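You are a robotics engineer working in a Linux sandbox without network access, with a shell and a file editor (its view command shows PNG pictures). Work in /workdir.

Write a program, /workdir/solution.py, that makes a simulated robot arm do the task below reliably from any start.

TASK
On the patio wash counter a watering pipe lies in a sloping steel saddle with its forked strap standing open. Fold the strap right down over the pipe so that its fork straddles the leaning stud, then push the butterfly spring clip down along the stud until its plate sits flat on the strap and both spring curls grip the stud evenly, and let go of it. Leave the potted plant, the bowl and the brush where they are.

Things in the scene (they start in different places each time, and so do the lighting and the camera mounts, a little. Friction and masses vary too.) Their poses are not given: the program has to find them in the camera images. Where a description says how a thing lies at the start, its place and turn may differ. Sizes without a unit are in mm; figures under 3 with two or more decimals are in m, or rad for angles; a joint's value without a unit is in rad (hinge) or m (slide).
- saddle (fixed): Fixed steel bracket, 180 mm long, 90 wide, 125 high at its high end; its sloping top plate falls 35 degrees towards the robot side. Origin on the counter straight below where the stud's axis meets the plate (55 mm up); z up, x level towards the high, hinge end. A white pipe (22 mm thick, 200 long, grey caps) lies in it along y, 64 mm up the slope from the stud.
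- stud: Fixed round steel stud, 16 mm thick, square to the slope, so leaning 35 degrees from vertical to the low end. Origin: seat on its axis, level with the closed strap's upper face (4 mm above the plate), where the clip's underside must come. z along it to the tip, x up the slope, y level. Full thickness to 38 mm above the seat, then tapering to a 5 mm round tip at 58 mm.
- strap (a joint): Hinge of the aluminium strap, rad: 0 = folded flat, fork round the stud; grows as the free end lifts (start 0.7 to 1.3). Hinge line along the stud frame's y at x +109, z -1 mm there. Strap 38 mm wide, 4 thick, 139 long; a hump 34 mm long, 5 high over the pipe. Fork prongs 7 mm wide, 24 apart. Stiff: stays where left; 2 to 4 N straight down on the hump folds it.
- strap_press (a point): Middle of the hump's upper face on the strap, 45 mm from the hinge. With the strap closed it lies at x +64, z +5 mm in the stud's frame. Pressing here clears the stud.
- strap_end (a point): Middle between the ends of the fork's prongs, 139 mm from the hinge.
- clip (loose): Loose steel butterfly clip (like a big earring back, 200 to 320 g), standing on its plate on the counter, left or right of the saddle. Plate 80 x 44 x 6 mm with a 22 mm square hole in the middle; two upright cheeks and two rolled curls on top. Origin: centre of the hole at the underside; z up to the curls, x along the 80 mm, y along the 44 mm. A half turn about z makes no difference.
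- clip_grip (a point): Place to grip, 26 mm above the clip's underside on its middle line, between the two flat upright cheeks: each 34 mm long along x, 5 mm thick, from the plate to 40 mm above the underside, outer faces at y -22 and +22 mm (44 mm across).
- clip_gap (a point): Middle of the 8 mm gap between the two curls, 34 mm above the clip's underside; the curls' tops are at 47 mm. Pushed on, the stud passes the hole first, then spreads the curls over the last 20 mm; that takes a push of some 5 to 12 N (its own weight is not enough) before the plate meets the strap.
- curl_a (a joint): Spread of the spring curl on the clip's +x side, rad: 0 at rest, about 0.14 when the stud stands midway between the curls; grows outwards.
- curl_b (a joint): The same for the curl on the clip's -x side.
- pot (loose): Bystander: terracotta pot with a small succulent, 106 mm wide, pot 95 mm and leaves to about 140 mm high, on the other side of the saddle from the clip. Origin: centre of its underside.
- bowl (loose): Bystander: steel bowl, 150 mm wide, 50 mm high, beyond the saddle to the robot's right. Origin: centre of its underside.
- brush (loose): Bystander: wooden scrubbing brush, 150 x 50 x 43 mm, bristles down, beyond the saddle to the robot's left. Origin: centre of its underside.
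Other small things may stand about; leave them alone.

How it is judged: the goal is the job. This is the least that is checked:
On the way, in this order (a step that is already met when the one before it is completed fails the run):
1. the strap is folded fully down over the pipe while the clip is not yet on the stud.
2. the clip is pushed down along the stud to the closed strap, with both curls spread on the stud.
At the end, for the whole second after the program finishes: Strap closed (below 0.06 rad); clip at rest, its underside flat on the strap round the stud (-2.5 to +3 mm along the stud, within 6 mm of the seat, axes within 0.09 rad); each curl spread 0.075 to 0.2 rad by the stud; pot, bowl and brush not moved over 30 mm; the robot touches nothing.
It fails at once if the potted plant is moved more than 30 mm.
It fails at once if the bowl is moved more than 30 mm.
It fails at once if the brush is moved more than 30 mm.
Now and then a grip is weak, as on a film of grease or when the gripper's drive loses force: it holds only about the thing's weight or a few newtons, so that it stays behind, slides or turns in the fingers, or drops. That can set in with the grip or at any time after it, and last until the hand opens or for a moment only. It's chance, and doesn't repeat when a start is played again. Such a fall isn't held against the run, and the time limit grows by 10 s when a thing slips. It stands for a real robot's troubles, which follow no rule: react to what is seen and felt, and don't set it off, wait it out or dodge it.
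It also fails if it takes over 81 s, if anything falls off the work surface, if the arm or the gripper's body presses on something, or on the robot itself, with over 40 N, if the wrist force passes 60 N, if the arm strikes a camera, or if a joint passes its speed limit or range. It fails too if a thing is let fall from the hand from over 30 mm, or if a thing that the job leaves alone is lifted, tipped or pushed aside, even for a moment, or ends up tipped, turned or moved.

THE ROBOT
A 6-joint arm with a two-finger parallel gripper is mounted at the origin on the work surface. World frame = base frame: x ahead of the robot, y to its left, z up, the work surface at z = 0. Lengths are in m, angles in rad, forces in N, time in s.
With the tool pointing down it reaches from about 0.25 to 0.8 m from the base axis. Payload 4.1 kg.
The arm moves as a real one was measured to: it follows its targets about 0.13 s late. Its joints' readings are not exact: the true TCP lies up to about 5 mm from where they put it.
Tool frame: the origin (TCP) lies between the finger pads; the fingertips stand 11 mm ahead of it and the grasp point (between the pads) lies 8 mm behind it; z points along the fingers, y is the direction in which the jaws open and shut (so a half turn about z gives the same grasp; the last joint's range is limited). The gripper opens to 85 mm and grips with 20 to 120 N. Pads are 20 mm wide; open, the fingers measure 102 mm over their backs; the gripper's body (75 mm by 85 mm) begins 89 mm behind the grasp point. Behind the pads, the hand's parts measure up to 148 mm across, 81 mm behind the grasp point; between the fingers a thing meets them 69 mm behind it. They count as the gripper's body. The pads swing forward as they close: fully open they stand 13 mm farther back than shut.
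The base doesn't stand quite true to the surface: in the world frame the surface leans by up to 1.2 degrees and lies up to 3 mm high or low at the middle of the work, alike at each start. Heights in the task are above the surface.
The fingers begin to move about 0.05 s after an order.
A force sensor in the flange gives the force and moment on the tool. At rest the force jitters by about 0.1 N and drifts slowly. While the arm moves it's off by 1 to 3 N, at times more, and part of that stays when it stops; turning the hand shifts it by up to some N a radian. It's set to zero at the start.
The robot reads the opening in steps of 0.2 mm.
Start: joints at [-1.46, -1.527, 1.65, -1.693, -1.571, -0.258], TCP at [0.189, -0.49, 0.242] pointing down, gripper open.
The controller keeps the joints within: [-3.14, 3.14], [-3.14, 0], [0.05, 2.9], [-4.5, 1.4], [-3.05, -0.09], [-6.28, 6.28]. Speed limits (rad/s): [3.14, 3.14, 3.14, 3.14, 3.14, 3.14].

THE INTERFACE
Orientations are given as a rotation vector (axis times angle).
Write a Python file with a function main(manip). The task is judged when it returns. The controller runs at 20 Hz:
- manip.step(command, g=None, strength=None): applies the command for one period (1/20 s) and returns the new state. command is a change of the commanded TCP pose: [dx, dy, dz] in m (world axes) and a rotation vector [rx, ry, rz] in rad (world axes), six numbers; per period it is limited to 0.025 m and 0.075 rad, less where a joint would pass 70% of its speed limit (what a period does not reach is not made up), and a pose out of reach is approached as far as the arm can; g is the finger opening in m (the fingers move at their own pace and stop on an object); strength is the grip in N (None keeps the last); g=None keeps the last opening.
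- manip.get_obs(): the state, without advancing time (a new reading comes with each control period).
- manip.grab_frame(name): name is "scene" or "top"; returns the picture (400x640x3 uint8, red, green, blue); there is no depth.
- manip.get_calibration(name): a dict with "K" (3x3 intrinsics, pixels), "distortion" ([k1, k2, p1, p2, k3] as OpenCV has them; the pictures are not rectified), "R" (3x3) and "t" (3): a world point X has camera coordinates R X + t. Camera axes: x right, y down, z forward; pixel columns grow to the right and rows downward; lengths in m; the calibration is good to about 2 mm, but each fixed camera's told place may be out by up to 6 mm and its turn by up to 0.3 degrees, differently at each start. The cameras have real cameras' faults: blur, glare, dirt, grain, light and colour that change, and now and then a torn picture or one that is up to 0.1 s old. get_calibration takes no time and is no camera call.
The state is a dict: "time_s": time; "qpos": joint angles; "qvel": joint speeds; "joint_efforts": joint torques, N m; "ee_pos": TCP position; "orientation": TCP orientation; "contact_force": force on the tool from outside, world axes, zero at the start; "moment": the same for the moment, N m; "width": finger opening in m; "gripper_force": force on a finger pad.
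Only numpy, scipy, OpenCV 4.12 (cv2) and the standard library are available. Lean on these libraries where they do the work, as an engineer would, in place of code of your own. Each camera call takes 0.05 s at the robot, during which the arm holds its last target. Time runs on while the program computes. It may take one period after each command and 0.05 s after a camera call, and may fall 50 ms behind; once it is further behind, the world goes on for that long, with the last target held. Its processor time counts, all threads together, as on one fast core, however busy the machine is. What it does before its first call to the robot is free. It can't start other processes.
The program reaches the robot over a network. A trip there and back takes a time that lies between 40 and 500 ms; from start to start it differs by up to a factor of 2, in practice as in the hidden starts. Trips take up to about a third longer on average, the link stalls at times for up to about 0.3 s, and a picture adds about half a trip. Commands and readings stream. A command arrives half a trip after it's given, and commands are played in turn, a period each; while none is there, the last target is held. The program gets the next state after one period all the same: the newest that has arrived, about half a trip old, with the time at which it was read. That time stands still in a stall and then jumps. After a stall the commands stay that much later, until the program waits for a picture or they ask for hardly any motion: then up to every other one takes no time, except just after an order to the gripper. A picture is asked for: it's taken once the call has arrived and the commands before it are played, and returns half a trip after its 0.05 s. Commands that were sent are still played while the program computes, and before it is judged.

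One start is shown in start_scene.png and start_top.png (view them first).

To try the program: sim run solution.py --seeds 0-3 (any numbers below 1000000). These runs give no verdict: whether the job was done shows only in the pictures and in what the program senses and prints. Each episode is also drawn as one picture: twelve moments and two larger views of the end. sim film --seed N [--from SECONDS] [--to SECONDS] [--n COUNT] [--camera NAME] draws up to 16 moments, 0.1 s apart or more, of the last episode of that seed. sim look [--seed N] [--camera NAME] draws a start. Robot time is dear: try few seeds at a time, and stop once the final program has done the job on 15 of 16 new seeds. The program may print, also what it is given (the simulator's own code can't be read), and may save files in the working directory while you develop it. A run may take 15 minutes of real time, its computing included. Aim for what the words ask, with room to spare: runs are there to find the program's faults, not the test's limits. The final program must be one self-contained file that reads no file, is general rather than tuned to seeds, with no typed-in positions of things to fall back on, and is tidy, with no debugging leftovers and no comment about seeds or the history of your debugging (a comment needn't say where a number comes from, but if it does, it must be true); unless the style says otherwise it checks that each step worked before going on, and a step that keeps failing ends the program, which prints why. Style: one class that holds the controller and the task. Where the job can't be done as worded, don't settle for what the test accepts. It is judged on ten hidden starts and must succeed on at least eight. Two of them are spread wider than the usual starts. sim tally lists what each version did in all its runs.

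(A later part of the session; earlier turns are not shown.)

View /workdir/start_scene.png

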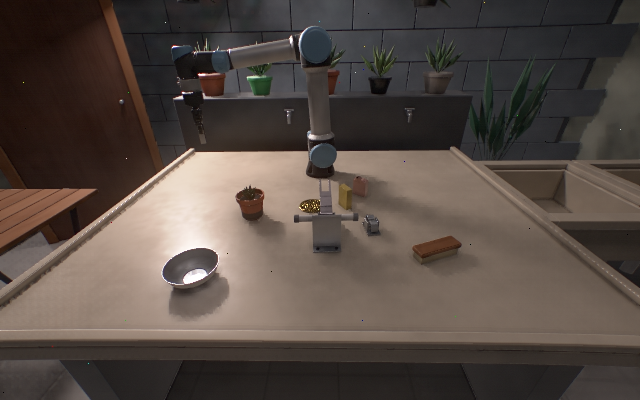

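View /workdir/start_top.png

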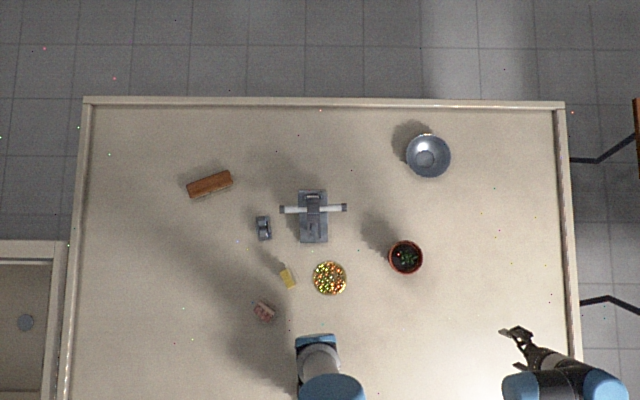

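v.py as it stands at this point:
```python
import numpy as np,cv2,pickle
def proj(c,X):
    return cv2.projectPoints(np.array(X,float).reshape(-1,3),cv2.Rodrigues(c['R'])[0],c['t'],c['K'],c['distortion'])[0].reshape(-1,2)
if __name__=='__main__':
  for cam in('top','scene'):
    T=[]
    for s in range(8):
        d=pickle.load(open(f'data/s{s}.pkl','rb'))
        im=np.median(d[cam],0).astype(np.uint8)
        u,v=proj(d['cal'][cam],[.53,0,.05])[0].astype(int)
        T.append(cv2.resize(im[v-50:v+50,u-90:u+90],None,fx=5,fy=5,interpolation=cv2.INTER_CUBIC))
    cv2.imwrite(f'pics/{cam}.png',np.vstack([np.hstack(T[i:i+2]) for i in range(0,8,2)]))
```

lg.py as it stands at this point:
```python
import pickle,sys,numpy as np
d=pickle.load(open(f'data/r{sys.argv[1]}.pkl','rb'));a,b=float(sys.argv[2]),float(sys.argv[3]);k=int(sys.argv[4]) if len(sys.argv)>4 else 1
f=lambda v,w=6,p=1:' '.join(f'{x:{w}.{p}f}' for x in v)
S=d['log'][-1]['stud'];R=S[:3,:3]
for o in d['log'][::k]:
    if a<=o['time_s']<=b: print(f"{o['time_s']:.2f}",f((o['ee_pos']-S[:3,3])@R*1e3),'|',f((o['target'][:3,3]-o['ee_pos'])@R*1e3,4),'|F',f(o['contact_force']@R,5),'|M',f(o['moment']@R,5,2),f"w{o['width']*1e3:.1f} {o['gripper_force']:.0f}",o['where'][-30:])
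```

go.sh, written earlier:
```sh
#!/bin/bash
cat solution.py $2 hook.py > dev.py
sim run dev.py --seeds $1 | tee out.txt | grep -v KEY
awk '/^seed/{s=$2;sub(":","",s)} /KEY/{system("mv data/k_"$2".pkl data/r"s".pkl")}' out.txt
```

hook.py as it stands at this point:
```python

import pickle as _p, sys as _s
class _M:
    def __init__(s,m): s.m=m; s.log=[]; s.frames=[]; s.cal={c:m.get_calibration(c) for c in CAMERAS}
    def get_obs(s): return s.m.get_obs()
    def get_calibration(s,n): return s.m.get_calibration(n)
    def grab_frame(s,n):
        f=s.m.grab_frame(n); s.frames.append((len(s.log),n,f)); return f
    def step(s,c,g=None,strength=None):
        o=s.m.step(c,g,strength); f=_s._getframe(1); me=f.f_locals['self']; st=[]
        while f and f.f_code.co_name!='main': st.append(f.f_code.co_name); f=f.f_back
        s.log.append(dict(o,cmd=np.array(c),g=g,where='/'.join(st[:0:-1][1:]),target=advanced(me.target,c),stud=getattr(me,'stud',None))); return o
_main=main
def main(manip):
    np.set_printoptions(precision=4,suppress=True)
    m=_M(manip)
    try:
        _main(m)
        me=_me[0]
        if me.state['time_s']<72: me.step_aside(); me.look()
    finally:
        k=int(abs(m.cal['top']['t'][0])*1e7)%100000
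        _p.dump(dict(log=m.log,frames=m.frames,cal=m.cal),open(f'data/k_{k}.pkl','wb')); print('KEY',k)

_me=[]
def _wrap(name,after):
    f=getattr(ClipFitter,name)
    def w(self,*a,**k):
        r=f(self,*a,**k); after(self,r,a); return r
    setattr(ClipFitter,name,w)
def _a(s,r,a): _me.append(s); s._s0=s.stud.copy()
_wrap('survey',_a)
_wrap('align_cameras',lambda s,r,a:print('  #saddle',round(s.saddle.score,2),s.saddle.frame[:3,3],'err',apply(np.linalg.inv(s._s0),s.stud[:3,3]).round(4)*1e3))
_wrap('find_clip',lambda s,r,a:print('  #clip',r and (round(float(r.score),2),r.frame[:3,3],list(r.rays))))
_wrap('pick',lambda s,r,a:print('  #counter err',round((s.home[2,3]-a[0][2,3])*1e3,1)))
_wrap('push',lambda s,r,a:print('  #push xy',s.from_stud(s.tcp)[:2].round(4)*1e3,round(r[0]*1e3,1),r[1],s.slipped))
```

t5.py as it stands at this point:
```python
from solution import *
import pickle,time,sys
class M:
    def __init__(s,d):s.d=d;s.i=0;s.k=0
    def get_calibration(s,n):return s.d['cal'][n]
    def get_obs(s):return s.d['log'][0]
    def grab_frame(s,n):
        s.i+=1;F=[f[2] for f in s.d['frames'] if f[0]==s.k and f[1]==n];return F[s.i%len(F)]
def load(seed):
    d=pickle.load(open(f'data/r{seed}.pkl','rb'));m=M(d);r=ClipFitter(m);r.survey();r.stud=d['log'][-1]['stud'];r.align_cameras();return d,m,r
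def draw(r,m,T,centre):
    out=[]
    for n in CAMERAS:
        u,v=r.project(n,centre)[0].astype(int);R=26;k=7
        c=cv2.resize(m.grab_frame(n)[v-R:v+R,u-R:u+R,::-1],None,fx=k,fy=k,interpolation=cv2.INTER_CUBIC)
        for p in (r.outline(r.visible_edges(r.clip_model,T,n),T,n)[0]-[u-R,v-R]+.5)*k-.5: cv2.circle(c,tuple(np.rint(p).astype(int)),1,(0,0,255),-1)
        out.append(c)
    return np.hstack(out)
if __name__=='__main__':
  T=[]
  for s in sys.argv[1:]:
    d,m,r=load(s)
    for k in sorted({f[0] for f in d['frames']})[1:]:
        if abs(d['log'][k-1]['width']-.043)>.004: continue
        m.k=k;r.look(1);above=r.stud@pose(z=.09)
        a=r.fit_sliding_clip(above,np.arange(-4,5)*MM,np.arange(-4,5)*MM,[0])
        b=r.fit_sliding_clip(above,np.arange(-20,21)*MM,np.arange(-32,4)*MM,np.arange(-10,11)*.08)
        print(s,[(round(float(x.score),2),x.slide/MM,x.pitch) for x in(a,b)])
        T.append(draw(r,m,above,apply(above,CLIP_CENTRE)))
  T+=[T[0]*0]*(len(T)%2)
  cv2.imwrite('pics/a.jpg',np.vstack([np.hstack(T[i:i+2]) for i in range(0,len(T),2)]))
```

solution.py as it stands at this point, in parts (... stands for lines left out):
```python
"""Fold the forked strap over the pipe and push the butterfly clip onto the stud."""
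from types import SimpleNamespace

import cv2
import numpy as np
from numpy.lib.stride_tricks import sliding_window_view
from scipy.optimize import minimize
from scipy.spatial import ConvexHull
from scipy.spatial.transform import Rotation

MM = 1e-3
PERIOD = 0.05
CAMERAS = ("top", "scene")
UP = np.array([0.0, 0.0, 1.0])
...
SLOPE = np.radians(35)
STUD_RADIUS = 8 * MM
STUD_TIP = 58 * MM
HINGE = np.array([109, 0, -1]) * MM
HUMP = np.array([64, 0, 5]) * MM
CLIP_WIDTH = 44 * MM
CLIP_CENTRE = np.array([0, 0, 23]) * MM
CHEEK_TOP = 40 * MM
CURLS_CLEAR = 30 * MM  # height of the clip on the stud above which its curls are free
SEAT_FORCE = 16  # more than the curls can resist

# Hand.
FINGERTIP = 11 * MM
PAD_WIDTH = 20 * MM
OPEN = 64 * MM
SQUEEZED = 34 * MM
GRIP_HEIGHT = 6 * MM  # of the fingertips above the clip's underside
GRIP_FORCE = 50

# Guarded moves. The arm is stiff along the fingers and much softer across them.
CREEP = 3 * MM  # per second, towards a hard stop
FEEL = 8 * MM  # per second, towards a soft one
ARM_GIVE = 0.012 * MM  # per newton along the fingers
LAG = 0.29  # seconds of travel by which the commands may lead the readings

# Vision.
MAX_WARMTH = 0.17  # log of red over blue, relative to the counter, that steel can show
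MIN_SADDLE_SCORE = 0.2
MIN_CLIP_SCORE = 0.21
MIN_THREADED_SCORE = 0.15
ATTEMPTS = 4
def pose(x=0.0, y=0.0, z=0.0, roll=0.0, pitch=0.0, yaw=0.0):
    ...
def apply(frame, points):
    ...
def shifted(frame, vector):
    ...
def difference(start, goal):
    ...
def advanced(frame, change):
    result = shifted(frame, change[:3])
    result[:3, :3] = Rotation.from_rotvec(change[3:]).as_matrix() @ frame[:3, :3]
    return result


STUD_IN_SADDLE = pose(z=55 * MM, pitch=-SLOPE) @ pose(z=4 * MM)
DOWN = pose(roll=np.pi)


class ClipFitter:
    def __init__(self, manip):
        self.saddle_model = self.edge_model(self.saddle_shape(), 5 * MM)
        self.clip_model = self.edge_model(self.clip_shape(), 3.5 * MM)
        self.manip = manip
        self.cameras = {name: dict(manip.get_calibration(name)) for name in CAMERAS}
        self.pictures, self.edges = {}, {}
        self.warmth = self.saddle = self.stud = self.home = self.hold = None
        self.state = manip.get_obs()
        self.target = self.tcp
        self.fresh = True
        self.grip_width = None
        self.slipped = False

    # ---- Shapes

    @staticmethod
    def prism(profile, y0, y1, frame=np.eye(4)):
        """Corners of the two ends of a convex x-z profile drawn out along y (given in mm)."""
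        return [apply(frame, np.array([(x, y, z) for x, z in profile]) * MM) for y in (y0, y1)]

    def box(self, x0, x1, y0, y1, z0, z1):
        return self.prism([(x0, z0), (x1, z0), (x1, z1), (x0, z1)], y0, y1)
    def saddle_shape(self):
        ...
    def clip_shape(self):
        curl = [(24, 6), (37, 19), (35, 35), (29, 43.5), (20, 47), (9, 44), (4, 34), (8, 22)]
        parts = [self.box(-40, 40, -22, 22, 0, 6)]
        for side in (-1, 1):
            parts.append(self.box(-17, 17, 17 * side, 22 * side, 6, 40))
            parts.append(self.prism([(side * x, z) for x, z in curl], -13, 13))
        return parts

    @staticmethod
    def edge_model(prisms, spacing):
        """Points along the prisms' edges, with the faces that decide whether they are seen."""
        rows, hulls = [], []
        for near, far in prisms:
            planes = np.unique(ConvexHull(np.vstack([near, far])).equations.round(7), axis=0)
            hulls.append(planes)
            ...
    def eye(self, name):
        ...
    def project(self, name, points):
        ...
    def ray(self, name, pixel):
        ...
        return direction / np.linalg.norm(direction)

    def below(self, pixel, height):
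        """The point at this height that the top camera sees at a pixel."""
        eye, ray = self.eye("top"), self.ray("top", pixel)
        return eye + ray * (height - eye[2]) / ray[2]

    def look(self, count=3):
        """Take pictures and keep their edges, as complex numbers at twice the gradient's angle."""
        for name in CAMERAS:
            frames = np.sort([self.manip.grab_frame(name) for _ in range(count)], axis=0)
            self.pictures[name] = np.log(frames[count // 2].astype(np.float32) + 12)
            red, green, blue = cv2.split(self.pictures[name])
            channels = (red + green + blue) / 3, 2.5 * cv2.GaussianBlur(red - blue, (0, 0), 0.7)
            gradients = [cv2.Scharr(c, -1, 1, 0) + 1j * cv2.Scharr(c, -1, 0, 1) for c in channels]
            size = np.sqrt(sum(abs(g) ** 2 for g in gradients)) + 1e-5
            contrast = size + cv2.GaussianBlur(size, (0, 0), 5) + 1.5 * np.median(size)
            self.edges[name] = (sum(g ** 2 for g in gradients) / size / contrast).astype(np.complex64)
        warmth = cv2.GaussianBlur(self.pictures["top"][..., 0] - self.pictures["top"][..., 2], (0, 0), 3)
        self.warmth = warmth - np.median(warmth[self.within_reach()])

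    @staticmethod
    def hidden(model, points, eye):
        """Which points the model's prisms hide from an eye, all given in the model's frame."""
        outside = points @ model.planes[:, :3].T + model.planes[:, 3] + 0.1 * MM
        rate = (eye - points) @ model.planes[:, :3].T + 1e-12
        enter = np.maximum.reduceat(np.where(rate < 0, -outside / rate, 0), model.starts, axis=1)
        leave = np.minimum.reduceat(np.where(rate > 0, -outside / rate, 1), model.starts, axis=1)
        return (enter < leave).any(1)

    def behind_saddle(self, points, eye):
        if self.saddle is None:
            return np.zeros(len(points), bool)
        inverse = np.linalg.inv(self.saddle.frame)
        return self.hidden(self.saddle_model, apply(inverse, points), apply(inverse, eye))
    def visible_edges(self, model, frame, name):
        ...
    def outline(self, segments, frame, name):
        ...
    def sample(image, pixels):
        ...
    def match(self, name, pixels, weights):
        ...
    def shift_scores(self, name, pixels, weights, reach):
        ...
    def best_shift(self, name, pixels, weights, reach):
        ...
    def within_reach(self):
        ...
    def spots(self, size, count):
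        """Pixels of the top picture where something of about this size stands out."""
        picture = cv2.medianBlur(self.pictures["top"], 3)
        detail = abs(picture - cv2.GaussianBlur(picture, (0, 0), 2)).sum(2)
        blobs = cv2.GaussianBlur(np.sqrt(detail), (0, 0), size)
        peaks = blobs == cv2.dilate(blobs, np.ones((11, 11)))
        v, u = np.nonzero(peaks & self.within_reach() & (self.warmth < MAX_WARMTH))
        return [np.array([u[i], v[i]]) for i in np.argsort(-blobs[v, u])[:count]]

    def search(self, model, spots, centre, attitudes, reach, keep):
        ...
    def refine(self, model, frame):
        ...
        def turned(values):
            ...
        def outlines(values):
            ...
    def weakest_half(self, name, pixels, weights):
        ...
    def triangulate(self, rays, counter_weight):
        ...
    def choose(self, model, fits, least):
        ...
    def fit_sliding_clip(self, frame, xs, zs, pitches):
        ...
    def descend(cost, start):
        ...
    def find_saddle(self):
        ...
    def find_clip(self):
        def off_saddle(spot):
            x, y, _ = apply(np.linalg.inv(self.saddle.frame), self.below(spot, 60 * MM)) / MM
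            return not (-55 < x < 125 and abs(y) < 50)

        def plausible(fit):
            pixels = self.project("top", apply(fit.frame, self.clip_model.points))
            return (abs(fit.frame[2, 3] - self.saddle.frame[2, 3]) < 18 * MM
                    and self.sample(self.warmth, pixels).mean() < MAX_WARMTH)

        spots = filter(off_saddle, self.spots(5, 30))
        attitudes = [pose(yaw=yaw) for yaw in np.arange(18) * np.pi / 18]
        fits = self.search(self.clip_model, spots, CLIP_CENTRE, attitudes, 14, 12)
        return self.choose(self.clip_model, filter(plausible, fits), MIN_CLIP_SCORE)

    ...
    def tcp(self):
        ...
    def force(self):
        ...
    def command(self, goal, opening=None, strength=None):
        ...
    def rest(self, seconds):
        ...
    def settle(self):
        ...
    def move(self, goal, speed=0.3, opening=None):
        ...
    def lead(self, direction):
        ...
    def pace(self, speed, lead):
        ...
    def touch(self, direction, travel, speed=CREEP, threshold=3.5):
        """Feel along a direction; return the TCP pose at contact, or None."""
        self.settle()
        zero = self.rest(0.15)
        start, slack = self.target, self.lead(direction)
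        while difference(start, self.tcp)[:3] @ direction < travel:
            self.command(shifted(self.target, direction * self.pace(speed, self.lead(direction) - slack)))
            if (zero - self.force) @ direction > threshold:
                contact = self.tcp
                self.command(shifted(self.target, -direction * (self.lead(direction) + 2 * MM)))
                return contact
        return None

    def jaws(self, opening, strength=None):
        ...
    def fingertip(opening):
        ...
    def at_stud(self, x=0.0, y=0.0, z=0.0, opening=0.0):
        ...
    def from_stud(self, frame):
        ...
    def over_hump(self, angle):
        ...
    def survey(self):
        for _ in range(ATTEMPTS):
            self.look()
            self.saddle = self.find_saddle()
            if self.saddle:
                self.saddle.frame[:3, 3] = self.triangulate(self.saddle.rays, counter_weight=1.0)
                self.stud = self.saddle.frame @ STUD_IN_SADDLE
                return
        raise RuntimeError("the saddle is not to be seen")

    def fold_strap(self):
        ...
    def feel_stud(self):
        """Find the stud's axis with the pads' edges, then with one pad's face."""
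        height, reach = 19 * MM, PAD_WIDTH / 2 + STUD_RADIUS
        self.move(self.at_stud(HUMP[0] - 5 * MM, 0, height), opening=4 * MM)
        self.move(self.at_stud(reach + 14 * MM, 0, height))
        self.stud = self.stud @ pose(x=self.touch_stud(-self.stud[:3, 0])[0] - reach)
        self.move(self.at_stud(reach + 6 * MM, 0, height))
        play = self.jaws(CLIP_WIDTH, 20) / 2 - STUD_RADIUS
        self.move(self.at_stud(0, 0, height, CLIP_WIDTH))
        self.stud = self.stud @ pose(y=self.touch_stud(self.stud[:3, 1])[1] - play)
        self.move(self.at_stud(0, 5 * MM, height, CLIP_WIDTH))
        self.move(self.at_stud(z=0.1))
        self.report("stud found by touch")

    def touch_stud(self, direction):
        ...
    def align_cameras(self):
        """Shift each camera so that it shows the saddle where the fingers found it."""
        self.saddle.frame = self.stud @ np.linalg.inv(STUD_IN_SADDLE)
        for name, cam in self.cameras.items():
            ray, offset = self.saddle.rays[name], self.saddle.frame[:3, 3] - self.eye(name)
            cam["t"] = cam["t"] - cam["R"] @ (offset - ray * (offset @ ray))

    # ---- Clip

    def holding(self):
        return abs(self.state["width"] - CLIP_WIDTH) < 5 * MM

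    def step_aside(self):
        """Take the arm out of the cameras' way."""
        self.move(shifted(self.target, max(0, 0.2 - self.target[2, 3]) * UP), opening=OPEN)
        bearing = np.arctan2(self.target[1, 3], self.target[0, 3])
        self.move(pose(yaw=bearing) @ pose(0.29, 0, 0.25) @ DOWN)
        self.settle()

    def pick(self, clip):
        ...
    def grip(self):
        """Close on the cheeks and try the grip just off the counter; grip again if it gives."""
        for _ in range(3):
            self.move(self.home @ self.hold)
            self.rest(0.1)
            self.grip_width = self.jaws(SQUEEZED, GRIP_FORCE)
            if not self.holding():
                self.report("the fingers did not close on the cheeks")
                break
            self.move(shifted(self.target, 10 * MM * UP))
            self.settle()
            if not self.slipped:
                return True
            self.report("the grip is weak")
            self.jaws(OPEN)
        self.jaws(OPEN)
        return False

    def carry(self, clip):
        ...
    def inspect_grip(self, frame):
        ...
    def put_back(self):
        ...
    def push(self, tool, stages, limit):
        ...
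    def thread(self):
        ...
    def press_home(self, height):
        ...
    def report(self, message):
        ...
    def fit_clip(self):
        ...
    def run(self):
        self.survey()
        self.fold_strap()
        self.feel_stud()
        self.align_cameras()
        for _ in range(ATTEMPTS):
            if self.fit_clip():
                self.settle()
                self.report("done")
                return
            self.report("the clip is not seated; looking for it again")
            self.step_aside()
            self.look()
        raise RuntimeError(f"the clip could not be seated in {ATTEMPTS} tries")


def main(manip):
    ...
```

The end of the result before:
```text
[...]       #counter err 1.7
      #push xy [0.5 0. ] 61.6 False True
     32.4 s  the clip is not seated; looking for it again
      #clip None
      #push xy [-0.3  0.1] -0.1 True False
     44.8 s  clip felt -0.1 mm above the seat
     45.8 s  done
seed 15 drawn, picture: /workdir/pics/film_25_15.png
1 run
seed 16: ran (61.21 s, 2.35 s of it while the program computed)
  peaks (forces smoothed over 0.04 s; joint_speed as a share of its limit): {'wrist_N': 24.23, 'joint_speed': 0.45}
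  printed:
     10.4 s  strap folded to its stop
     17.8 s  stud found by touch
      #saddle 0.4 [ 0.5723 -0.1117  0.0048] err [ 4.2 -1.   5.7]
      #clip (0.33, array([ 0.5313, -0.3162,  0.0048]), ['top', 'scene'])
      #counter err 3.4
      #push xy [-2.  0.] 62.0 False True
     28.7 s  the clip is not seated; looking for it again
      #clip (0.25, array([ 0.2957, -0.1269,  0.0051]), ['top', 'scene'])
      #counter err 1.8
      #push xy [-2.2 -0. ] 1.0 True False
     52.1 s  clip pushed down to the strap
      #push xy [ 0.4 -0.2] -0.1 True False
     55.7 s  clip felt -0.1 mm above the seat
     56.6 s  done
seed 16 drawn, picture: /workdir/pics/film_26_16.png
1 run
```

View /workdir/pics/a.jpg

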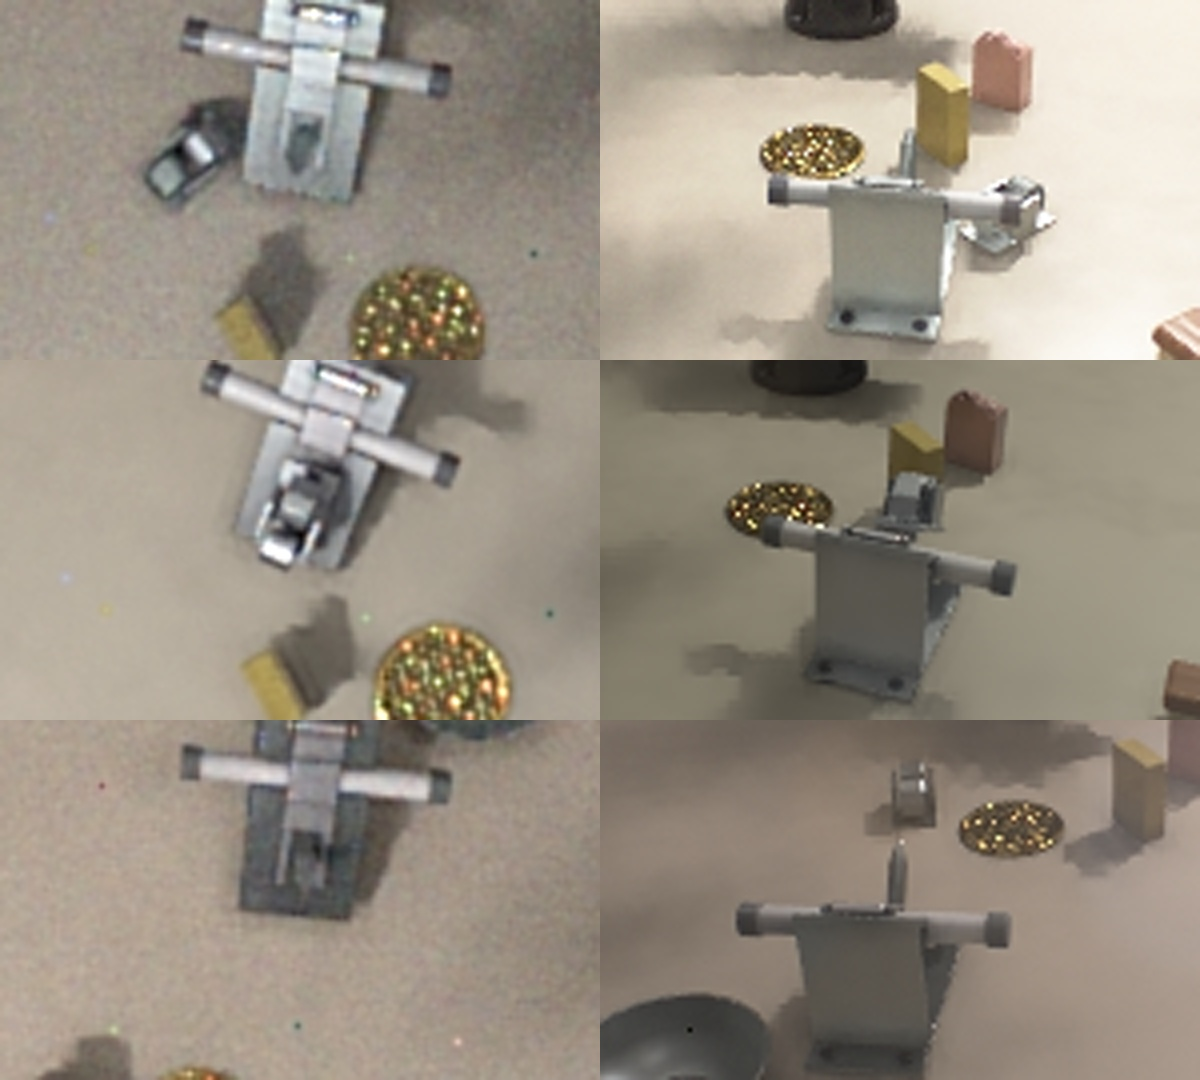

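```bash
cd /workdir; python3 - <<'E'
s=open('solution.py').read()
def sub(a,b,new):
    global s
    i=s.index(a);j=s.index(b,i);s=s[:i]+new+s[j:]
def rep(a,b):
    global s
    assert a in s,a
    s=s.replace(a,b)
sub('        bearing = np.arctan2','        self.settle()','''        self.move(pose(yaw=0.9 * side) @ pose(0.42, 0, 0.26, yaw=-0.6 * side) @ DOWN, 0.35)
''')
rep('def step_aside(self):\n        """Take the arm out of the cameras\' way."""','def step_aside(self, side):\n        """Take the arm out of the cameras\' way, to the left (1) or the right (-1)."""')
rep('''        for _ in range(ATTEMPTS):
            if self.fit_clip():''','''        side = 1
        for _ in range(ATTEMPTS):
            self.home = None
            if self.fit_clip():''')
rep('''            self.step_aside()
''','''            side = -side if self.home is None else np.sign(self.stud[1, 3] - self.home[1, 3])
            self.step_aside(side)
''')
rep('''        return self.choose(self.clip_model, filter(plausible, fits), MIN_CLIP_SCORE)
''','''        fits = [fit for fit in fits if plausible(fit)]
        for fit in fits:
            # What has turned up since the start is likelier to be a dropped clip than a bystander.
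            pixels = self.project("top", apply(fit.frame, self.clip_model.points))
            if self.sample(self.detail, pixels).mean() > 2 * self.sample(self.first_detail, pixels).mean():
                fit.score += 0.05
        return self.choose(self.clip_model, fits, MIN_CLIP_SCORE)
''')
rep('''        picture = cv2.medianBlur(self.pictures["top"], 3)
        detail = abs(picture - cv2.GaussianBlur(picture, (0, 0), 2)).sum(2)
        blobs = cv2.GaussianBlur(np.sqrt(detail)''','''        blobs = cv2.GaussianBlur(np.sqrt(self.detail)''')
sub('    def look(','    @staticmethod\n    def hidden','''    def look(self, count=3):
        """Take pictures; keep their edges and, for the top one, its colour and amount of detail."""
        pictures = {}
        for name in CAMERAS:
            frames = np.sort([self.manip.grab_frame(name) for _ in range(count)], axis=0)
            pictures[name] = np.log(frames[count // 2].astype(np.float32) + 12)
        self.edges = {name: self.edge_field(picture) for name, picture in pictures.items()}
        top = cv2.medianBlur(pictures["top"], 3)
        warmth = cv2.GaussianBlur(top[..., 0] - top[..., 2], (0, 0), 3)
        self.warmth = warmth - np.median(warmth[self.within_reach()])
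        self.detail = abs(top - cv2.GaussianBlur(top, (0, 0), 2)).sum(2)

    @staticmethod
    def edge_field(picture):
        """Edges as complex numbers at twice the gradient's angle, so that their polarity drops out."""
        red, green, blue = cv2.split(picture)
        channels = (red + green + blue) / 3, 2.5 * cv2.GaussianBlur(red - blue, (0, 0), 0.7)
        gradients = [cv2.Scharr(c, -1, 1, 0) + 1j * cv2.Scharr(c, -1, 0, 1) for c in channels]
        size = np.sqrt(sum(abs(g) ** 2 for g in gradients)) + 1e-5
        contrast = size + cv2.GaussianBlur(size, (0, 0), 5) + 1.5 * np.median(size)
        return (sum(g ** 2 for g in gradients) / size / contrast).astype(np.complex64)

''')
sub('        self.pictures, self.edges = {}, {}','    # ---- Shapes','''        self.state = manip.get_obs()
        self.target = self.tcp  # commanded TCP pose
        self.fresh = True  # whether the last reading was a new one
        self.edges = self.warmth = self.detail = self.first_detail = None
        self.saddle = None  # its fit in the pictures
        self.stud = None  # its frame
        self.home = None  # frame of the clip where it was picked up
        self.hold = None  # TCP pose in the held clip's frame
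        self.grip_width = None
        self.slipped = False

''')
rep('''                self.stud = self.saddle.frame @ STUD_IN_SADDLE
''','''                self.stud = self.saddle.frame @ STUD_IN_SADDLE
                self.first_detail = self.detail
''')
rep('shifted(self.target, 10 * MM * UP)','shifted(self.target, 7 * MM * UP)')
open('solution.py','w').write(s)
h=open('hook.py').read().replace("me.step_aside()","me.step_aside(1)");open('hook.py','w').write(h)
E
mkdir -p looks; for s in $(seq 100 159); do p=$(sim look --seed $s --camera top | awk '{print $2}'); [ -f "$p" ] || { echo stop $s; break; }; cp $p looks/$s.png; done; python3 -c "
import cv2;print(cv2.imread('looks/100.png').shape)"
cat > t10.py <<'E'
import solution,glob
solution.CAMERAS=('top',)
from t5 import *
d=pickle.load(open('data/r5.pkl','rb'))
hand=np.array([(x,s*y,z) for s in(-1,1) for x in(-14,0,14) for y,z in[(41,0),(41,35),(52,50),(62,70),(70,82),(74,94),(70,110)]])*MM
out=[]
for f in sorted(glob.glob('looks/*.png'))+['start_top.png']:
    d['frames']=[(0,'top',cv2.resize(cv2.imread(f),(640,400),interpolation=cv2.INTER_AREA)[...,::-1])]
    r=ClipFitter(M(d))
    try:r.survey()
    except RuntimeError: print(f,'no saddle');continue
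    c=r.find_clip()
    if not c: print(f,'no clip');continue
    T=np.linalg.inv(r.saddle.frame)@c.frame
    cl=lambda T:np.linalg.norm(apply(T,hand)[:,None]-r.saddle_model.points,axis=2).min()
    out.append((round(min(cl(T@pose(yaw=a)) for a in np.arange(12)*.26)*1e3),round(cl(T)*1e3),f,(T[:2,3]*1e3).round(),r.saddle.frame[:2,3].round(2),round(r.saddle.score,2),round(c.score,2)))
for o in sorted(out,key=lambda o:o[0])[:12]:print(*o)
print(np.sort([o[-1] for o in out])[:6],np.sort([o[-2] for o in out])[:6],np.min([o[4] for o in out],0),np.max([o[4] for o in out],0),np.min([o[3] for o in out],0),np.max([o[3] for o in out],0))
E
OMP_NUM_THREADS=1 python3 t10.py
```

```text
(400, 640, 3)
looks/120.png no clip
1 2 looks/139.png [  7. 130.] [0.44 0.06] 0.38 0.36
2 7 looks/115.png [ 78. 141.] [0.5  0.06] 0.34 0.23
2 38 looks/157.png [ 66. 171.] [0.47 0.04] 0.45 0.3
3 5 looks/119.png [   8. -162.] [ 0.5  -0.06] 0.38 0.26
3 18 start_top.png [  5. 158.] [0.49 0.02] 0.43 0.32
9 70 looks/138.png [  18. -182.] [0.47 0.  ] 0.46 0.29
10 75 looks/143.png [-17. 161.] [0.49 0.09] 0.38 0.24
16 68 looks/153.png [ 64. 195.] [0.49 0.09] 0.41 0.26
22 68 looks/148.png [113. 189.] [ 0.48 -0.02] 0.44 0.32
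38 60 looks/128.png [-65. 135.] [0.55 0.1 ] 0.37 0.32
39 39 looks/106.png [ -32. -188.] [ 0.5 -0.1] 0.41 0.3
48 96 looks/144.png [  62. -227.] [0.49 0.02] 0.43 0.32
[0.23 0.24 0.24 0.24 0.25 0.25] [0.34 0.35 0.36 0.36 0.37 0.37] [ 0.44 -0.21] [0.63 0.11] [-354. -463.] [136. 479.]
```

```bash
cd /workdir; python3 -c "
import cv2,numpy as np
T=[cv2.resize(cv2.imread(f'looks/{s}.png')[150:310,200:430],None,fx=2,fy=2,interpolation=cv2.INTER_CUBIC) for s in (139,115,119,157,148,120)]
cv2.imwrite('pics/a.jpg',np.vstack([np.hstack(T[:3]),np.hstack(T[3:])]))
import pickle
from v import proj
d=pickle.load(open('data/r2.pkl','rb'));im=np.median([f[2] for f in d['frames'][-3:]],0).astype('u1')[...,::-1]
u,v=proj(d['cal']['scene'],[.3,-.25,.32])[0].astype(int)
cv2.imwrite('pics/b.jpg',cv2.resize((255*(im[v-45:v+35,u-35:u+35]/255)**.5).astype('u1'),None,fx=8,fy=8,interpolation=cv2.INTER_CUBIC))"
```

View /workdir/pics/a.jpg

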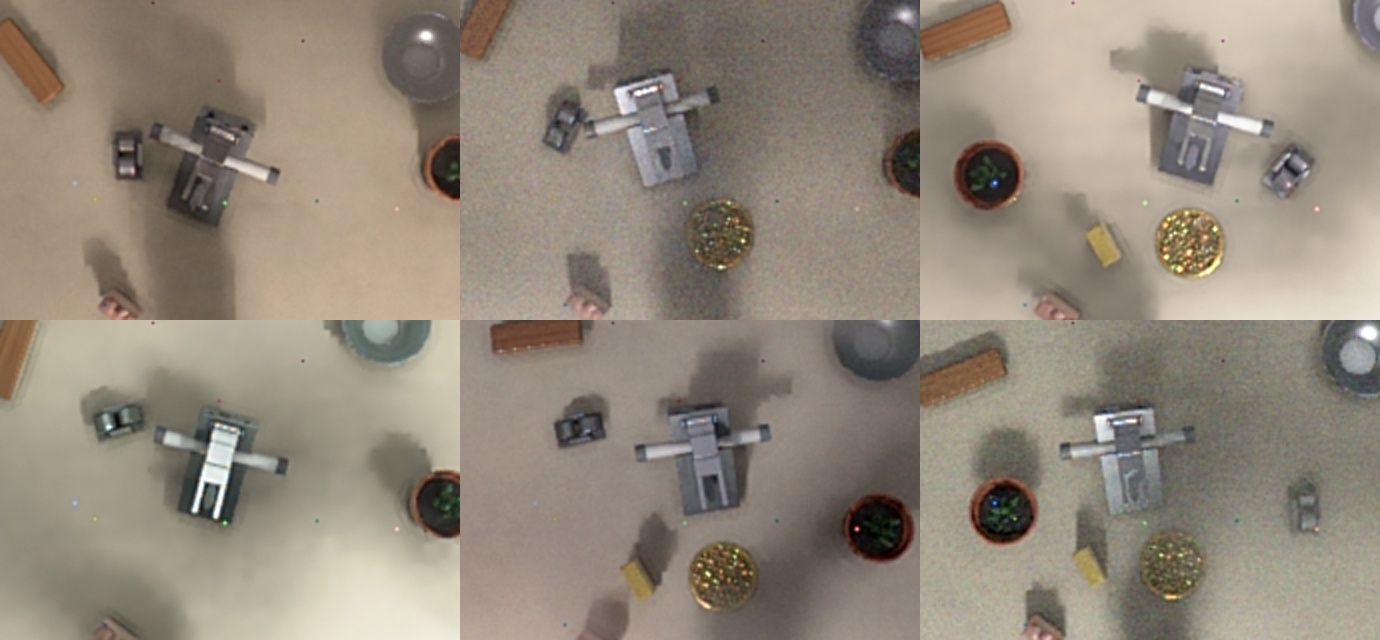

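```bash
cd /workdir; python3 - <<'E'
s=open('solution.py').read()
def sub(a,b,new):
    global s
    i=s.index(a);j=s.index(b,i);s=s[:i]+new+s[j:]
def rep(a,b):
    global s
    assert a in s,a
    s=s.replace(a,b)
rep('import ConvexHull','import ConvexHull, KDTree')
rep('        self.manip = manip\n','        self.hand_points = self.hand_shape()\n        self.manip = manip\n')
rep('''    @staticmethod
    def edge_model''','''    @staticmethod
    def hand_shape():
        """Points that fill the open fingers and ring the gripper's body, in the tool frame."""
        points = []
        for back in range(-5, 110, 10):
            reach = np.interp(back, [30, 50, 89, 110], [41, 56, 74, 68])
            depth = np.interp(back, [30, 40], [10, 18])
            points += [(x, side * y, -back) for x in (-depth, 0, depth)
                       for y in np.linspace(32, reach, 4) for side in (-1, 1)]
        points += [(38 * np.cos(a), 43 * np.sin(a), -back)
                   for a in np.arange(20) * np.pi / 10 for back in range(97, 170, 12)]
        return np.array(points) * MM

    @staticmethod
    def edge_model''')
sub('    def pick(','    def grip(','''    def grasp(self, lean=0.0):
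        """TCP pose in the clip's frame for a grip on the cheeks, leaning about the pads' middle."""
        middle = pose(z=GRIP_HEIGHT + PAD_LENGTH / 2, pitch=lean)
        return middle @ pose(z=self.fingertip(CLIP_WIDTH) - PAD_LENGTH / 2) @ DOWN

    def clearance(self, clip, lean=0.0, lift=0.0):
        """Least distance from the saddle of the hand at a clip, and of the clip as it is lifted."""
        points = [apply(self.grasp(lean), self.hand_points)]
        points += [self.clip_model.points[::3] + z * UP for z in np.arange(5 * MM, lift + 6 * MM, 30 * MM)]
        return self.obstacles.query(apply(clip, np.vstack(points)), distance_upper_bound=0.05)[0].min()

    def free_place(self, clip, lean):
        """A bare spot nearby to which the leaning hand can draw the clip, to lift it from there."""
        tightest = min(self.clearance(clip, lean) - MM, CLEARANCE)
        angles = np.arange(16) * np.pi / 8
        directions = np.c_[np.cos(angles), np.sin(angles), np.zeros(16)]
        options = []
        for direction in directions:
            for distance in np.arange(20, 101, 10) * MM:
                place = shifted(clip, distance * direction)
                if self.clearance(place, lean) < tightest:
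                    break
                if self.clearance(place, lift=CARRY_HEIGHT) > CLEARANCE + 5 * MM:
                    ahead = place[:3, 3] + 55 * MM * directions[directions @ direction > 0.1]
                    clutter = self.sample(self.detail, self.project("top", ahead + 20 * MM * UP)).mean()
                    options.append((distance * (clutter + np.median(self.detail)), place))
                    break
        if not options:
            raise RuntimeError("there is no room to draw the clip away from the saddle")
        return min(options, key=lambda option: option[0])[1]

    def draw_out(self, clip):
        """Move a clip that stands too near the saddle; return its new frame, or None if it slipped."""
        leans = sorted(np.arange(-7, 8) * 0.1, key=abs)
        lean = max(leans, key=lambda angle: min(self.clearance(clip, angle), CLEARANCE))
        if self.clearance(clip, lean) < 5 * MM:
            raise RuntimeError("the clip lies too near the saddle for the fingers")
        place = self.free_place(clip, lean)
        if not (self.straddle(clip, lean) and self.grip()):
            return None
        self.move(shifted(self.target, place[:3, 3] - clip[:3, 3]), 0.12)
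        self.settle()
        slipped = self.slipped
        if not slipped:
            self.move(shifted(self.target, -3.5 * MM * UP))
            self.rest(0.1)
        self.jaws(OPEN)
        self.report("clip drawn away from the saddle")
        return None if slipped else place

    def pick(self, clip):
        if clip[:3, 0] @ self.stud[:3, 0] < 0:
            clip = clip @ pose(yaw=np.pi)
        if self.clearance(clip, lift=CARRY_HEIGHT) < CLEARANCE:
            clip = self.draw_out(clip)
        return (clip is not None and self.straddle(clip) and self.grip()
                and self.carry(shifted(self.home, CARRY_HEIGHT * UP)))

    def straddle(self, clip, lean=0.0):
        """Lower the open fingers on either side of the cheeks until they feel the counter."""
        self.hold = self.grasp(lean)
        corners = np.array([(x, 0, self.fingertip(OPEN)) for x in (-PAD_WIDTH / 2, PAD_WIDTH / 2)])
        low = clip @ pose(z=11 * MM - apply(self.hold, corners)[:, 2].min()) @ self.hold
        back = low @ pose(z=-0.07)
        self.move(shifted(back, (0.17 - back[2, 3]) * UP), opening=OPEN)
        if lean:
            self.move(back)
        self.move(low)
        contact = self.touch(-UP, 22 * MM, 4 * MM)
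        if contact is None:
            self.report("no counter felt beside the clip")
            return False
        self.home = shifted(clip, (apply(contact, corners)[:, 2].min() - clip[2, 3]) * UP)
        return True

''')
rep('PAD_WIDTH = 20 * MM\n','PAD_WIDTH = 20 * MM\nPAD_LENGTH = 38 * MM\n')
rep('GRIP_FORCE = 50\n','GRIP_FORCE = 50\nCARRY_HEIGHT = 135 * MM\nCLEARANCE = 16 * MM  # kept from the saddle when picking the clip\n')
rep('''        self.move(shifted(self.target, max(0, 0.2 - self.target[2, 3]) * UP), opening=OPEN)
''','''        self.move(self.target @ pose(z=-0.04), opening=OPEN)
        self.move(shifted(self.target, max(0, 0.19 - self.target[2, 3]) * UP))
''')
rep('''        self.saddle.frame = self.stud @ np.linalg.inv(STUD_IN_SADDLE)
        for name, cam''','''        for name, cam''')
rep('''        self.report("stud found by touch")
''','''        self.saddle.frame = self.stud @ np.linalg.inv(STUD_IN_SADDLE)
        axis = apply(self.stud, np.outer(np.linspace(0, STUD_TIP, 12), UP))
        self.obstacles = KDTree(np.vstack([apply(self.saddle.frame, self.saddle_model.points), axis]))
        self.report("stud found by touch")
''')
rep('        self.stud = None  # its frame\n','        self.stud = None  # its frame\n        self.obstacles = None  # points on the saddle and the stud\n')
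open('solution.py','w').write(s)
t=open('t5.py').read().replace("r.align_cameras()","r.saddle.frame=r.stud@np.linalg.inv(STUD_IN_SADDLE);r.align_cameras()");open('t5.py','w').write(t)
h=open('hook.py').read().replace("round((s.home[2,3]-a[0][2,3])*1e3,1)","s.home is not None and round((s.home[2,3]-a[0][2,3])*1e3,1)")+"_wrap('free_place',lambda s,r,a:print('  #lean',a[1],s.clearance(*a),r[:3,3]-a[0][:3,3]))\n";open('hook.py','w').write(h)
E
./go.sh 139 && grep -q done out.txt && ./go.sh 115
```

```text
seed 139: ran (54.73 s, 1.67 s of it while the program computed)
  peaks (forces smoothed over 0.04 s; joint_speed as a share of its limit): {'wrist_N': 25.26, 'joint_speed': 0.57}
  printed:
     11.7 s  strap folded to its stop
     19.8 s  stud found by touch
      #saddle 0.36 [0.4408 0.0563 0.0035] err [-1.7 -0.5  1.8]
      #clip (0.25, array([ 0.4893,  0.1788, -0.0025]), ['top', 'scene'])
      #lean -0.4 0.01680664624775648 [-0.0212  0.0212  0.    ]
     28.2 s  clip drawn away from the saddle
      #counter err 4.6
      #push xy [-0.5  0. ] 0.9 True False
     45.6 s  clip pushed down to the strap
      #push xy [0.2 0. ] -0.0 True False
     49.0 s  clip felt -0.0 mm above the seat
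     50.1 s  done
seed 139 drawn, picture: /workdir/pics/film_27_139.png
1 run
seed 115: ran (56.58 s, 1.68 s of it while the program computed)
  peaks (forces smoothed over 0.04 s; joint_speed as a share of its limit): {'wrist_N': 27.79, 'joint_speed': 0.67}
  printed:
     11.2 s  strap folded to its stop
     19.2 s  stud found by touch
      #saddle 0.36 [0.4835 0.0613 0.0032] err [0.9 1.1 4.5]
      #clip (0.24, array([ 0.5205,  0.2182, -0.0014]), ['top', 'scene'])
      #lean -0.5 0.016501953864006255 [-0.0283  0.0283  0.    ]
     28.4 s  clip drawn away from the saddle
      #counter err 3.0
      #push xy [-2. -0.] 1.1 True False
     46.9 s  clip pushed down to the strap
      #push xy [ 0.4 -0.2] 0.0 True False
     50.4 s  clip felt 0.0 mm above the seat
     51.4 s  done
seed 115 drawn, picture: /workdir/pics/film_28_115.png
1 run
```

```bash
cd /workdir; p=$(sim film --seed 115 --from 22 --to 35 --n 12 --camera scene | awk '{print $NF}' | tail -1); cp $p pics/f.png; python3 - <<'E'
import pickle,numpy as np
for s in(139,115):
    L=pickle.load(open(f'data/r{s}.pkl','rb'))['log'];o=max(L,key=lambda o:abs(o['qvel']).max());print(o['time_s'],o['qvel'],o['where'],np.min([o['qpos'] for o in L],0).round(2),np.max([o['qpos'] for o in L],0).round(2))
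E
python3 lg.py 115 21.5 35 5 | cut -c1-6,44-; . mk.sh; mk "[(20,.04395,20),(34,.034,50)]"; ./go.sh 17 inj.py
```

View /workdir/pics/f.png

```text
28.825 [-0.04041668 -0.2828052  -0.85570354  1.77978227  0.06525886 -0.0233802 ] fit_clip/w/pick/straddle/move [-1.46 -2.21  1.65 -3.14 -1.78 -0.26] [ 0.57 -1.32  2.65 -1.62 -1.57  0.34]
20.8333 [ 1.47277095  0.86916914 -0.69428186 -0.05627214 -1.31759727  2.10391023] fit_clip/w/pick/draw_out/straddle/move [-1.46 -2.31  1.54 -3.03 -1.97 -0.77] [ 0.58 -1.2   2.62 -1.62 -1.12  0.87]
21.64 .8 |F  -0.7  -0.2   0.8 |M  0.44  0.56 -0.34 w64.0 0 /w/pick/draw_out/straddle/move
21.89 .3 |F  -0.5  -0.4  -1.0 |M  0.46  0.60 -0.36 w64.0 0 /w/pick/draw_out/straddle/move
22.14 8 |F  -0.9  -0.0  -0.4 |M  0.49  0.62 -0.37 w64.0 0 /w/pick/draw_out/straddle/move
22.38 .4 |F  -0.6   0.4   0.8 |M  0.47  0.60 -0.34 w64.0 0 /w/pick/draw_out/straddle/move
22.64  |F  -1.0  -0.3  -1.1 |M  0.46  0.59 -0.35 w64.0 0 out/straddle/touch/settle/rest
22.89  |F  -0.7   0.2   0.0 |M  0.47  0.61 -0.36 w64.0 0 out/straddle/touch/settle/rest
23.13  |F  -0.8  -0.2   0.2 |M  0.46  0.59 -0.36 w64.0 0 w/pick/draw_out/straddle/touch
23.39  |F  -0.9  -0.0   0.1 |M  0.47  0.60 -0.35 w64.0 0 w/pick/draw_out/straddle/touch
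23.64  |F  -0.6  -0.3   0.2 |M  0.46  0.59 -0.35 w64.0 0 w/pick/draw_out/straddle/touch
23.89  |F  -0.6   0.0   0.3 |M  0.47  0.60 -0.34 w64.0 0 w/pick/draw_out/straddle/touch
24.14  |F  -0.6  -0.2   0.3 |M  0.45  0.59 -0.37 w64.0 0 w/pick/draw_out/straddle/touch
24.33  |F  -0.3  -0.2   0.0 |M  0.46  0.60 -0.35 w64.0 0 w/pick/draw_out/straddle/touch
24.63  |F  -0.5  -0.2   0.1 |M  0.46  0.60 -0.36 w64.0 0 w/pick/draw_out/straddle/touch
24.89  |F  -0.5  -0.3   0.3 |M  0.44  0.58 -0.34 w64.0 0 w/pick/draw_out/straddle/touch
25.12  |F  -0.8   0.2   0.1 |M  0.46  0.60 -0.35 w64.0 0 w/pick/draw_out/straddle/touch
25.38  |F  -0.2  -0.1   0.7 |M  0.41  0.58 -0.33 w64.0 0 w/pick/draw_out/straddle/touch
25.63  |F   0.3   1.9  13.7 |M -0.47  1.55 -0.43 w64.0 6 clip/w/pick/draw_out/grip/move
25.89  |F  -0.8  -0.6  -0.5 |M  0.45  0.60 -0.35 w64.0 0 clip/w/pick/draw_out/grip/jaws
26.13  |F   0.4   0.8  -0.7 |M  0.68  0.31 -0.31 w45.6 0 w/pick/draw_out/grip/jaws/rest
26.38  |F   1.9  -0.1   2.0 |M  0.24  0.19 -0.11 w41.9 53 clip/w/pick/draw_out/grip/move
26.64  |F  -2.7  -0.1  -2.4 |M  0.68  0.88 -0.50 w41.9 53 pick/draw_out/grip/settle/rest
26.88  |F  -2.8  -0.3  -2.4 |M  0.67  0.91 -0.52 w41.9 53 fit_clip/w/pick/draw_out/move
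27.14  |F  -2.4  -0.9  -2.9 |M  0.61  0.84 -0.47 w41.9 53 fit_clip/w/pick/draw_out/move
27.39  |F  -2.3   0.0  -2.3 |M  0.70  0.91 -0.52 w41.9 53 fit_clip/w/pick/draw_out/move
27.64  |F  -2.2  -0.4  -2.1 |M  0.71  0.91 -0.52 w41.9 53 ip/w/pick/draw_out/settle/rest
27.88  |F  -2.4  -0.5  -2.3 |M  0.67  0.90 -0.51 w41.9 53 fit_clip/w/pick/draw_out/move
28.13  |F  -2.5  -0.2  -2.3 |M  0.68  0.90 -0.52 w41.9 53 clip/w/pick/draw_out/jaws/rest
28.39  |F  -0.9  -0.3   0.1 |M  0.46  0.61 -0.35 w64.0 0 clip/w/pick/draw_out/jaws/rest
28.63  |F  -1.0  -0.3  -0.0 |M  0.47  0.62 -0.36 w64.0 0 fit_clip/w/pick/straddle/move
28.88  |F  -2.3   0.4  -0.6 |M  0.47  0.58 -0.34 w64.0 0 fit_clip/w/pick/straddle/move
29.14  |F  -0.0   0.3  -0.4 |M  0.24  0.30 -0.18 w64.0 0 fit_clip/w/pick/straddle/move
29.39  |F   0.7  -1.2   0.5 |M  0.02  0.04 -0.04 w64.0 0 fit_clip/w/pick/straddle/move
29.64 .0 |F   0.9  -1.3   0.4 |M -0.01  0.00 -0.00 w64.0 0 fit_clip/w/pick/straddle/move
29.88 .8 |F   1.2  -1.2   0.5 |M -0.03 -0.03 -0.02 w64.0 0 fit_clip/w/pick/straddle/move
30.13 .7 |F  -0.7  -0.8  -0.6 |M  0.00 -0.01 -0.02 w64.0 0 fit_clip/w/pick/straddle/move
30.38  |F  -0.3  -0.7  -1.0 |M -0.01 -0.02 -0.01 w64.0 0 ick/straddle/touch/settle/rest
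30.63  |F   0.6  -0.9   0.1 |M -0.02 -0.03  0.00 w64.0 0 ick/straddle/touch/settle/rest
30.88  |F   0.7  -1.1   0.1 |M -0.01 -0.04 -0.00 w64.0 0 fit_clip/w/pick/straddle/touch
31.13  |F   0.5  -0.8   0.2 |M  0.00 -0.03 -0.02 w64.0 0 fit_clip/w/pick/straddle/touch
31.38  |F   0.5  -0.6   0.2 |M -0.00 -0.03 -0.01 w64.0 0 fit_clip/w/pick/straddle/touch
31.62  |F   0.6  -0.8   0.5 |M -0.02 -0.03 -0.01 w64.0 0 fit_clip/w/pick/straddle/touch
31.88  |F   0.5  -0.5   0.3 |M -0.00 -0.02 -0.02 w64.0 0 fit_clip/w/pick/straddle/touch
32.12  |F   0.4  -0.8   0.2 |M -0.02 -0.03 -0.01 w64.0 0 fit_clip/w/pick/straddle/touch
32.38  |F   0.2  -1.0   0.1 |M -0.01 -0.01 -0.01 w64.0 0 fit_clip/w/pick/straddle/touch
32.63  |F   0.2  -0.9   0.1 |M -0.02 -0.00 -0.01 w64.0 0 fit_clip/w/pick/straddle/touch
32.88  |F   0.0  -0.8   0.0 |M -0.02  0.01 -0.03 w64.0 0 fit_clip/w/pick/straddle/touch
33.12  |F   3.7  -0.3  14.2 |M -0.23  2.00 -0.07 w64.0 7 fit_clip/w/pick/grip/move
33.39  |F   0.1  -1.2  -0.5 |M -0.01 -0.01 -0.01 w64.0 0 fit_clip/w/pick/grip/rest
33.63  |F   0.1  -1.0  -0.2 |M -0.01 -0.03 -0.01 w60.4 0 fit_clip/w/pick/grip/jaws/rest
33.88  |F   3.3  -0.7   3.6 |M -0.02 -0.05  0.00 w41.9 54 fit_clip/w/pick/grip/jaws/rest
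34.13  |F  -2.0  -0.6  -3.1 |M -0.02  0.04 -0.01 w41.9 53 t_clip/w/pick/grip/settle/rest
34.39  |F  -1.7  -0.7  -2.7 |M -0.01 -0.00 -0.01 w41.9 53 t_clip/w/pick/grip/settle/rest
34.64  |F  -1.8  -0.7  -2.7 |M -0.00 -0.03 -0.01 w41.9 53 fit_clip/w/pick/carry/move
34.88  |F  -2.9  -0.7  -3.5 |M -0.00 -0.01 -0.02 w41.9 53 fit_clip/w/pick/carry/move
seed 17: ran (52.22 s, 1.6 s of it while the program computed)
  peaks (forces smoothed over 0.04 s; joint_speed as a share of its limit): {'wrist_N': 25.81, 'joint_speed': 0.45}
  printed:
     11.4 s  strap folded to its stop
     18.5 s  stud found by touch
      #saddle 0.43 [ 0.5936 -0.1108  0.0047] err [ 6.4 -1.8  3.8]
      #clip (0.27, array([ 0.3963, -0.3614,  0.0066]), ['top', 'scene'])
      #counter err 3.3
      #push xy [-0.7 -0. ] 13.4 False True
     37.8 s  clip on the stud, but not yet down
      #push xy [ 0.4 -0.1] 0.2 True False
     45.2 s  clip felt 0.2 mm above the seat
     46.1 s  done
seed 17 drawn, picture: /workdir/pics/film_29_17.png
1 run
```

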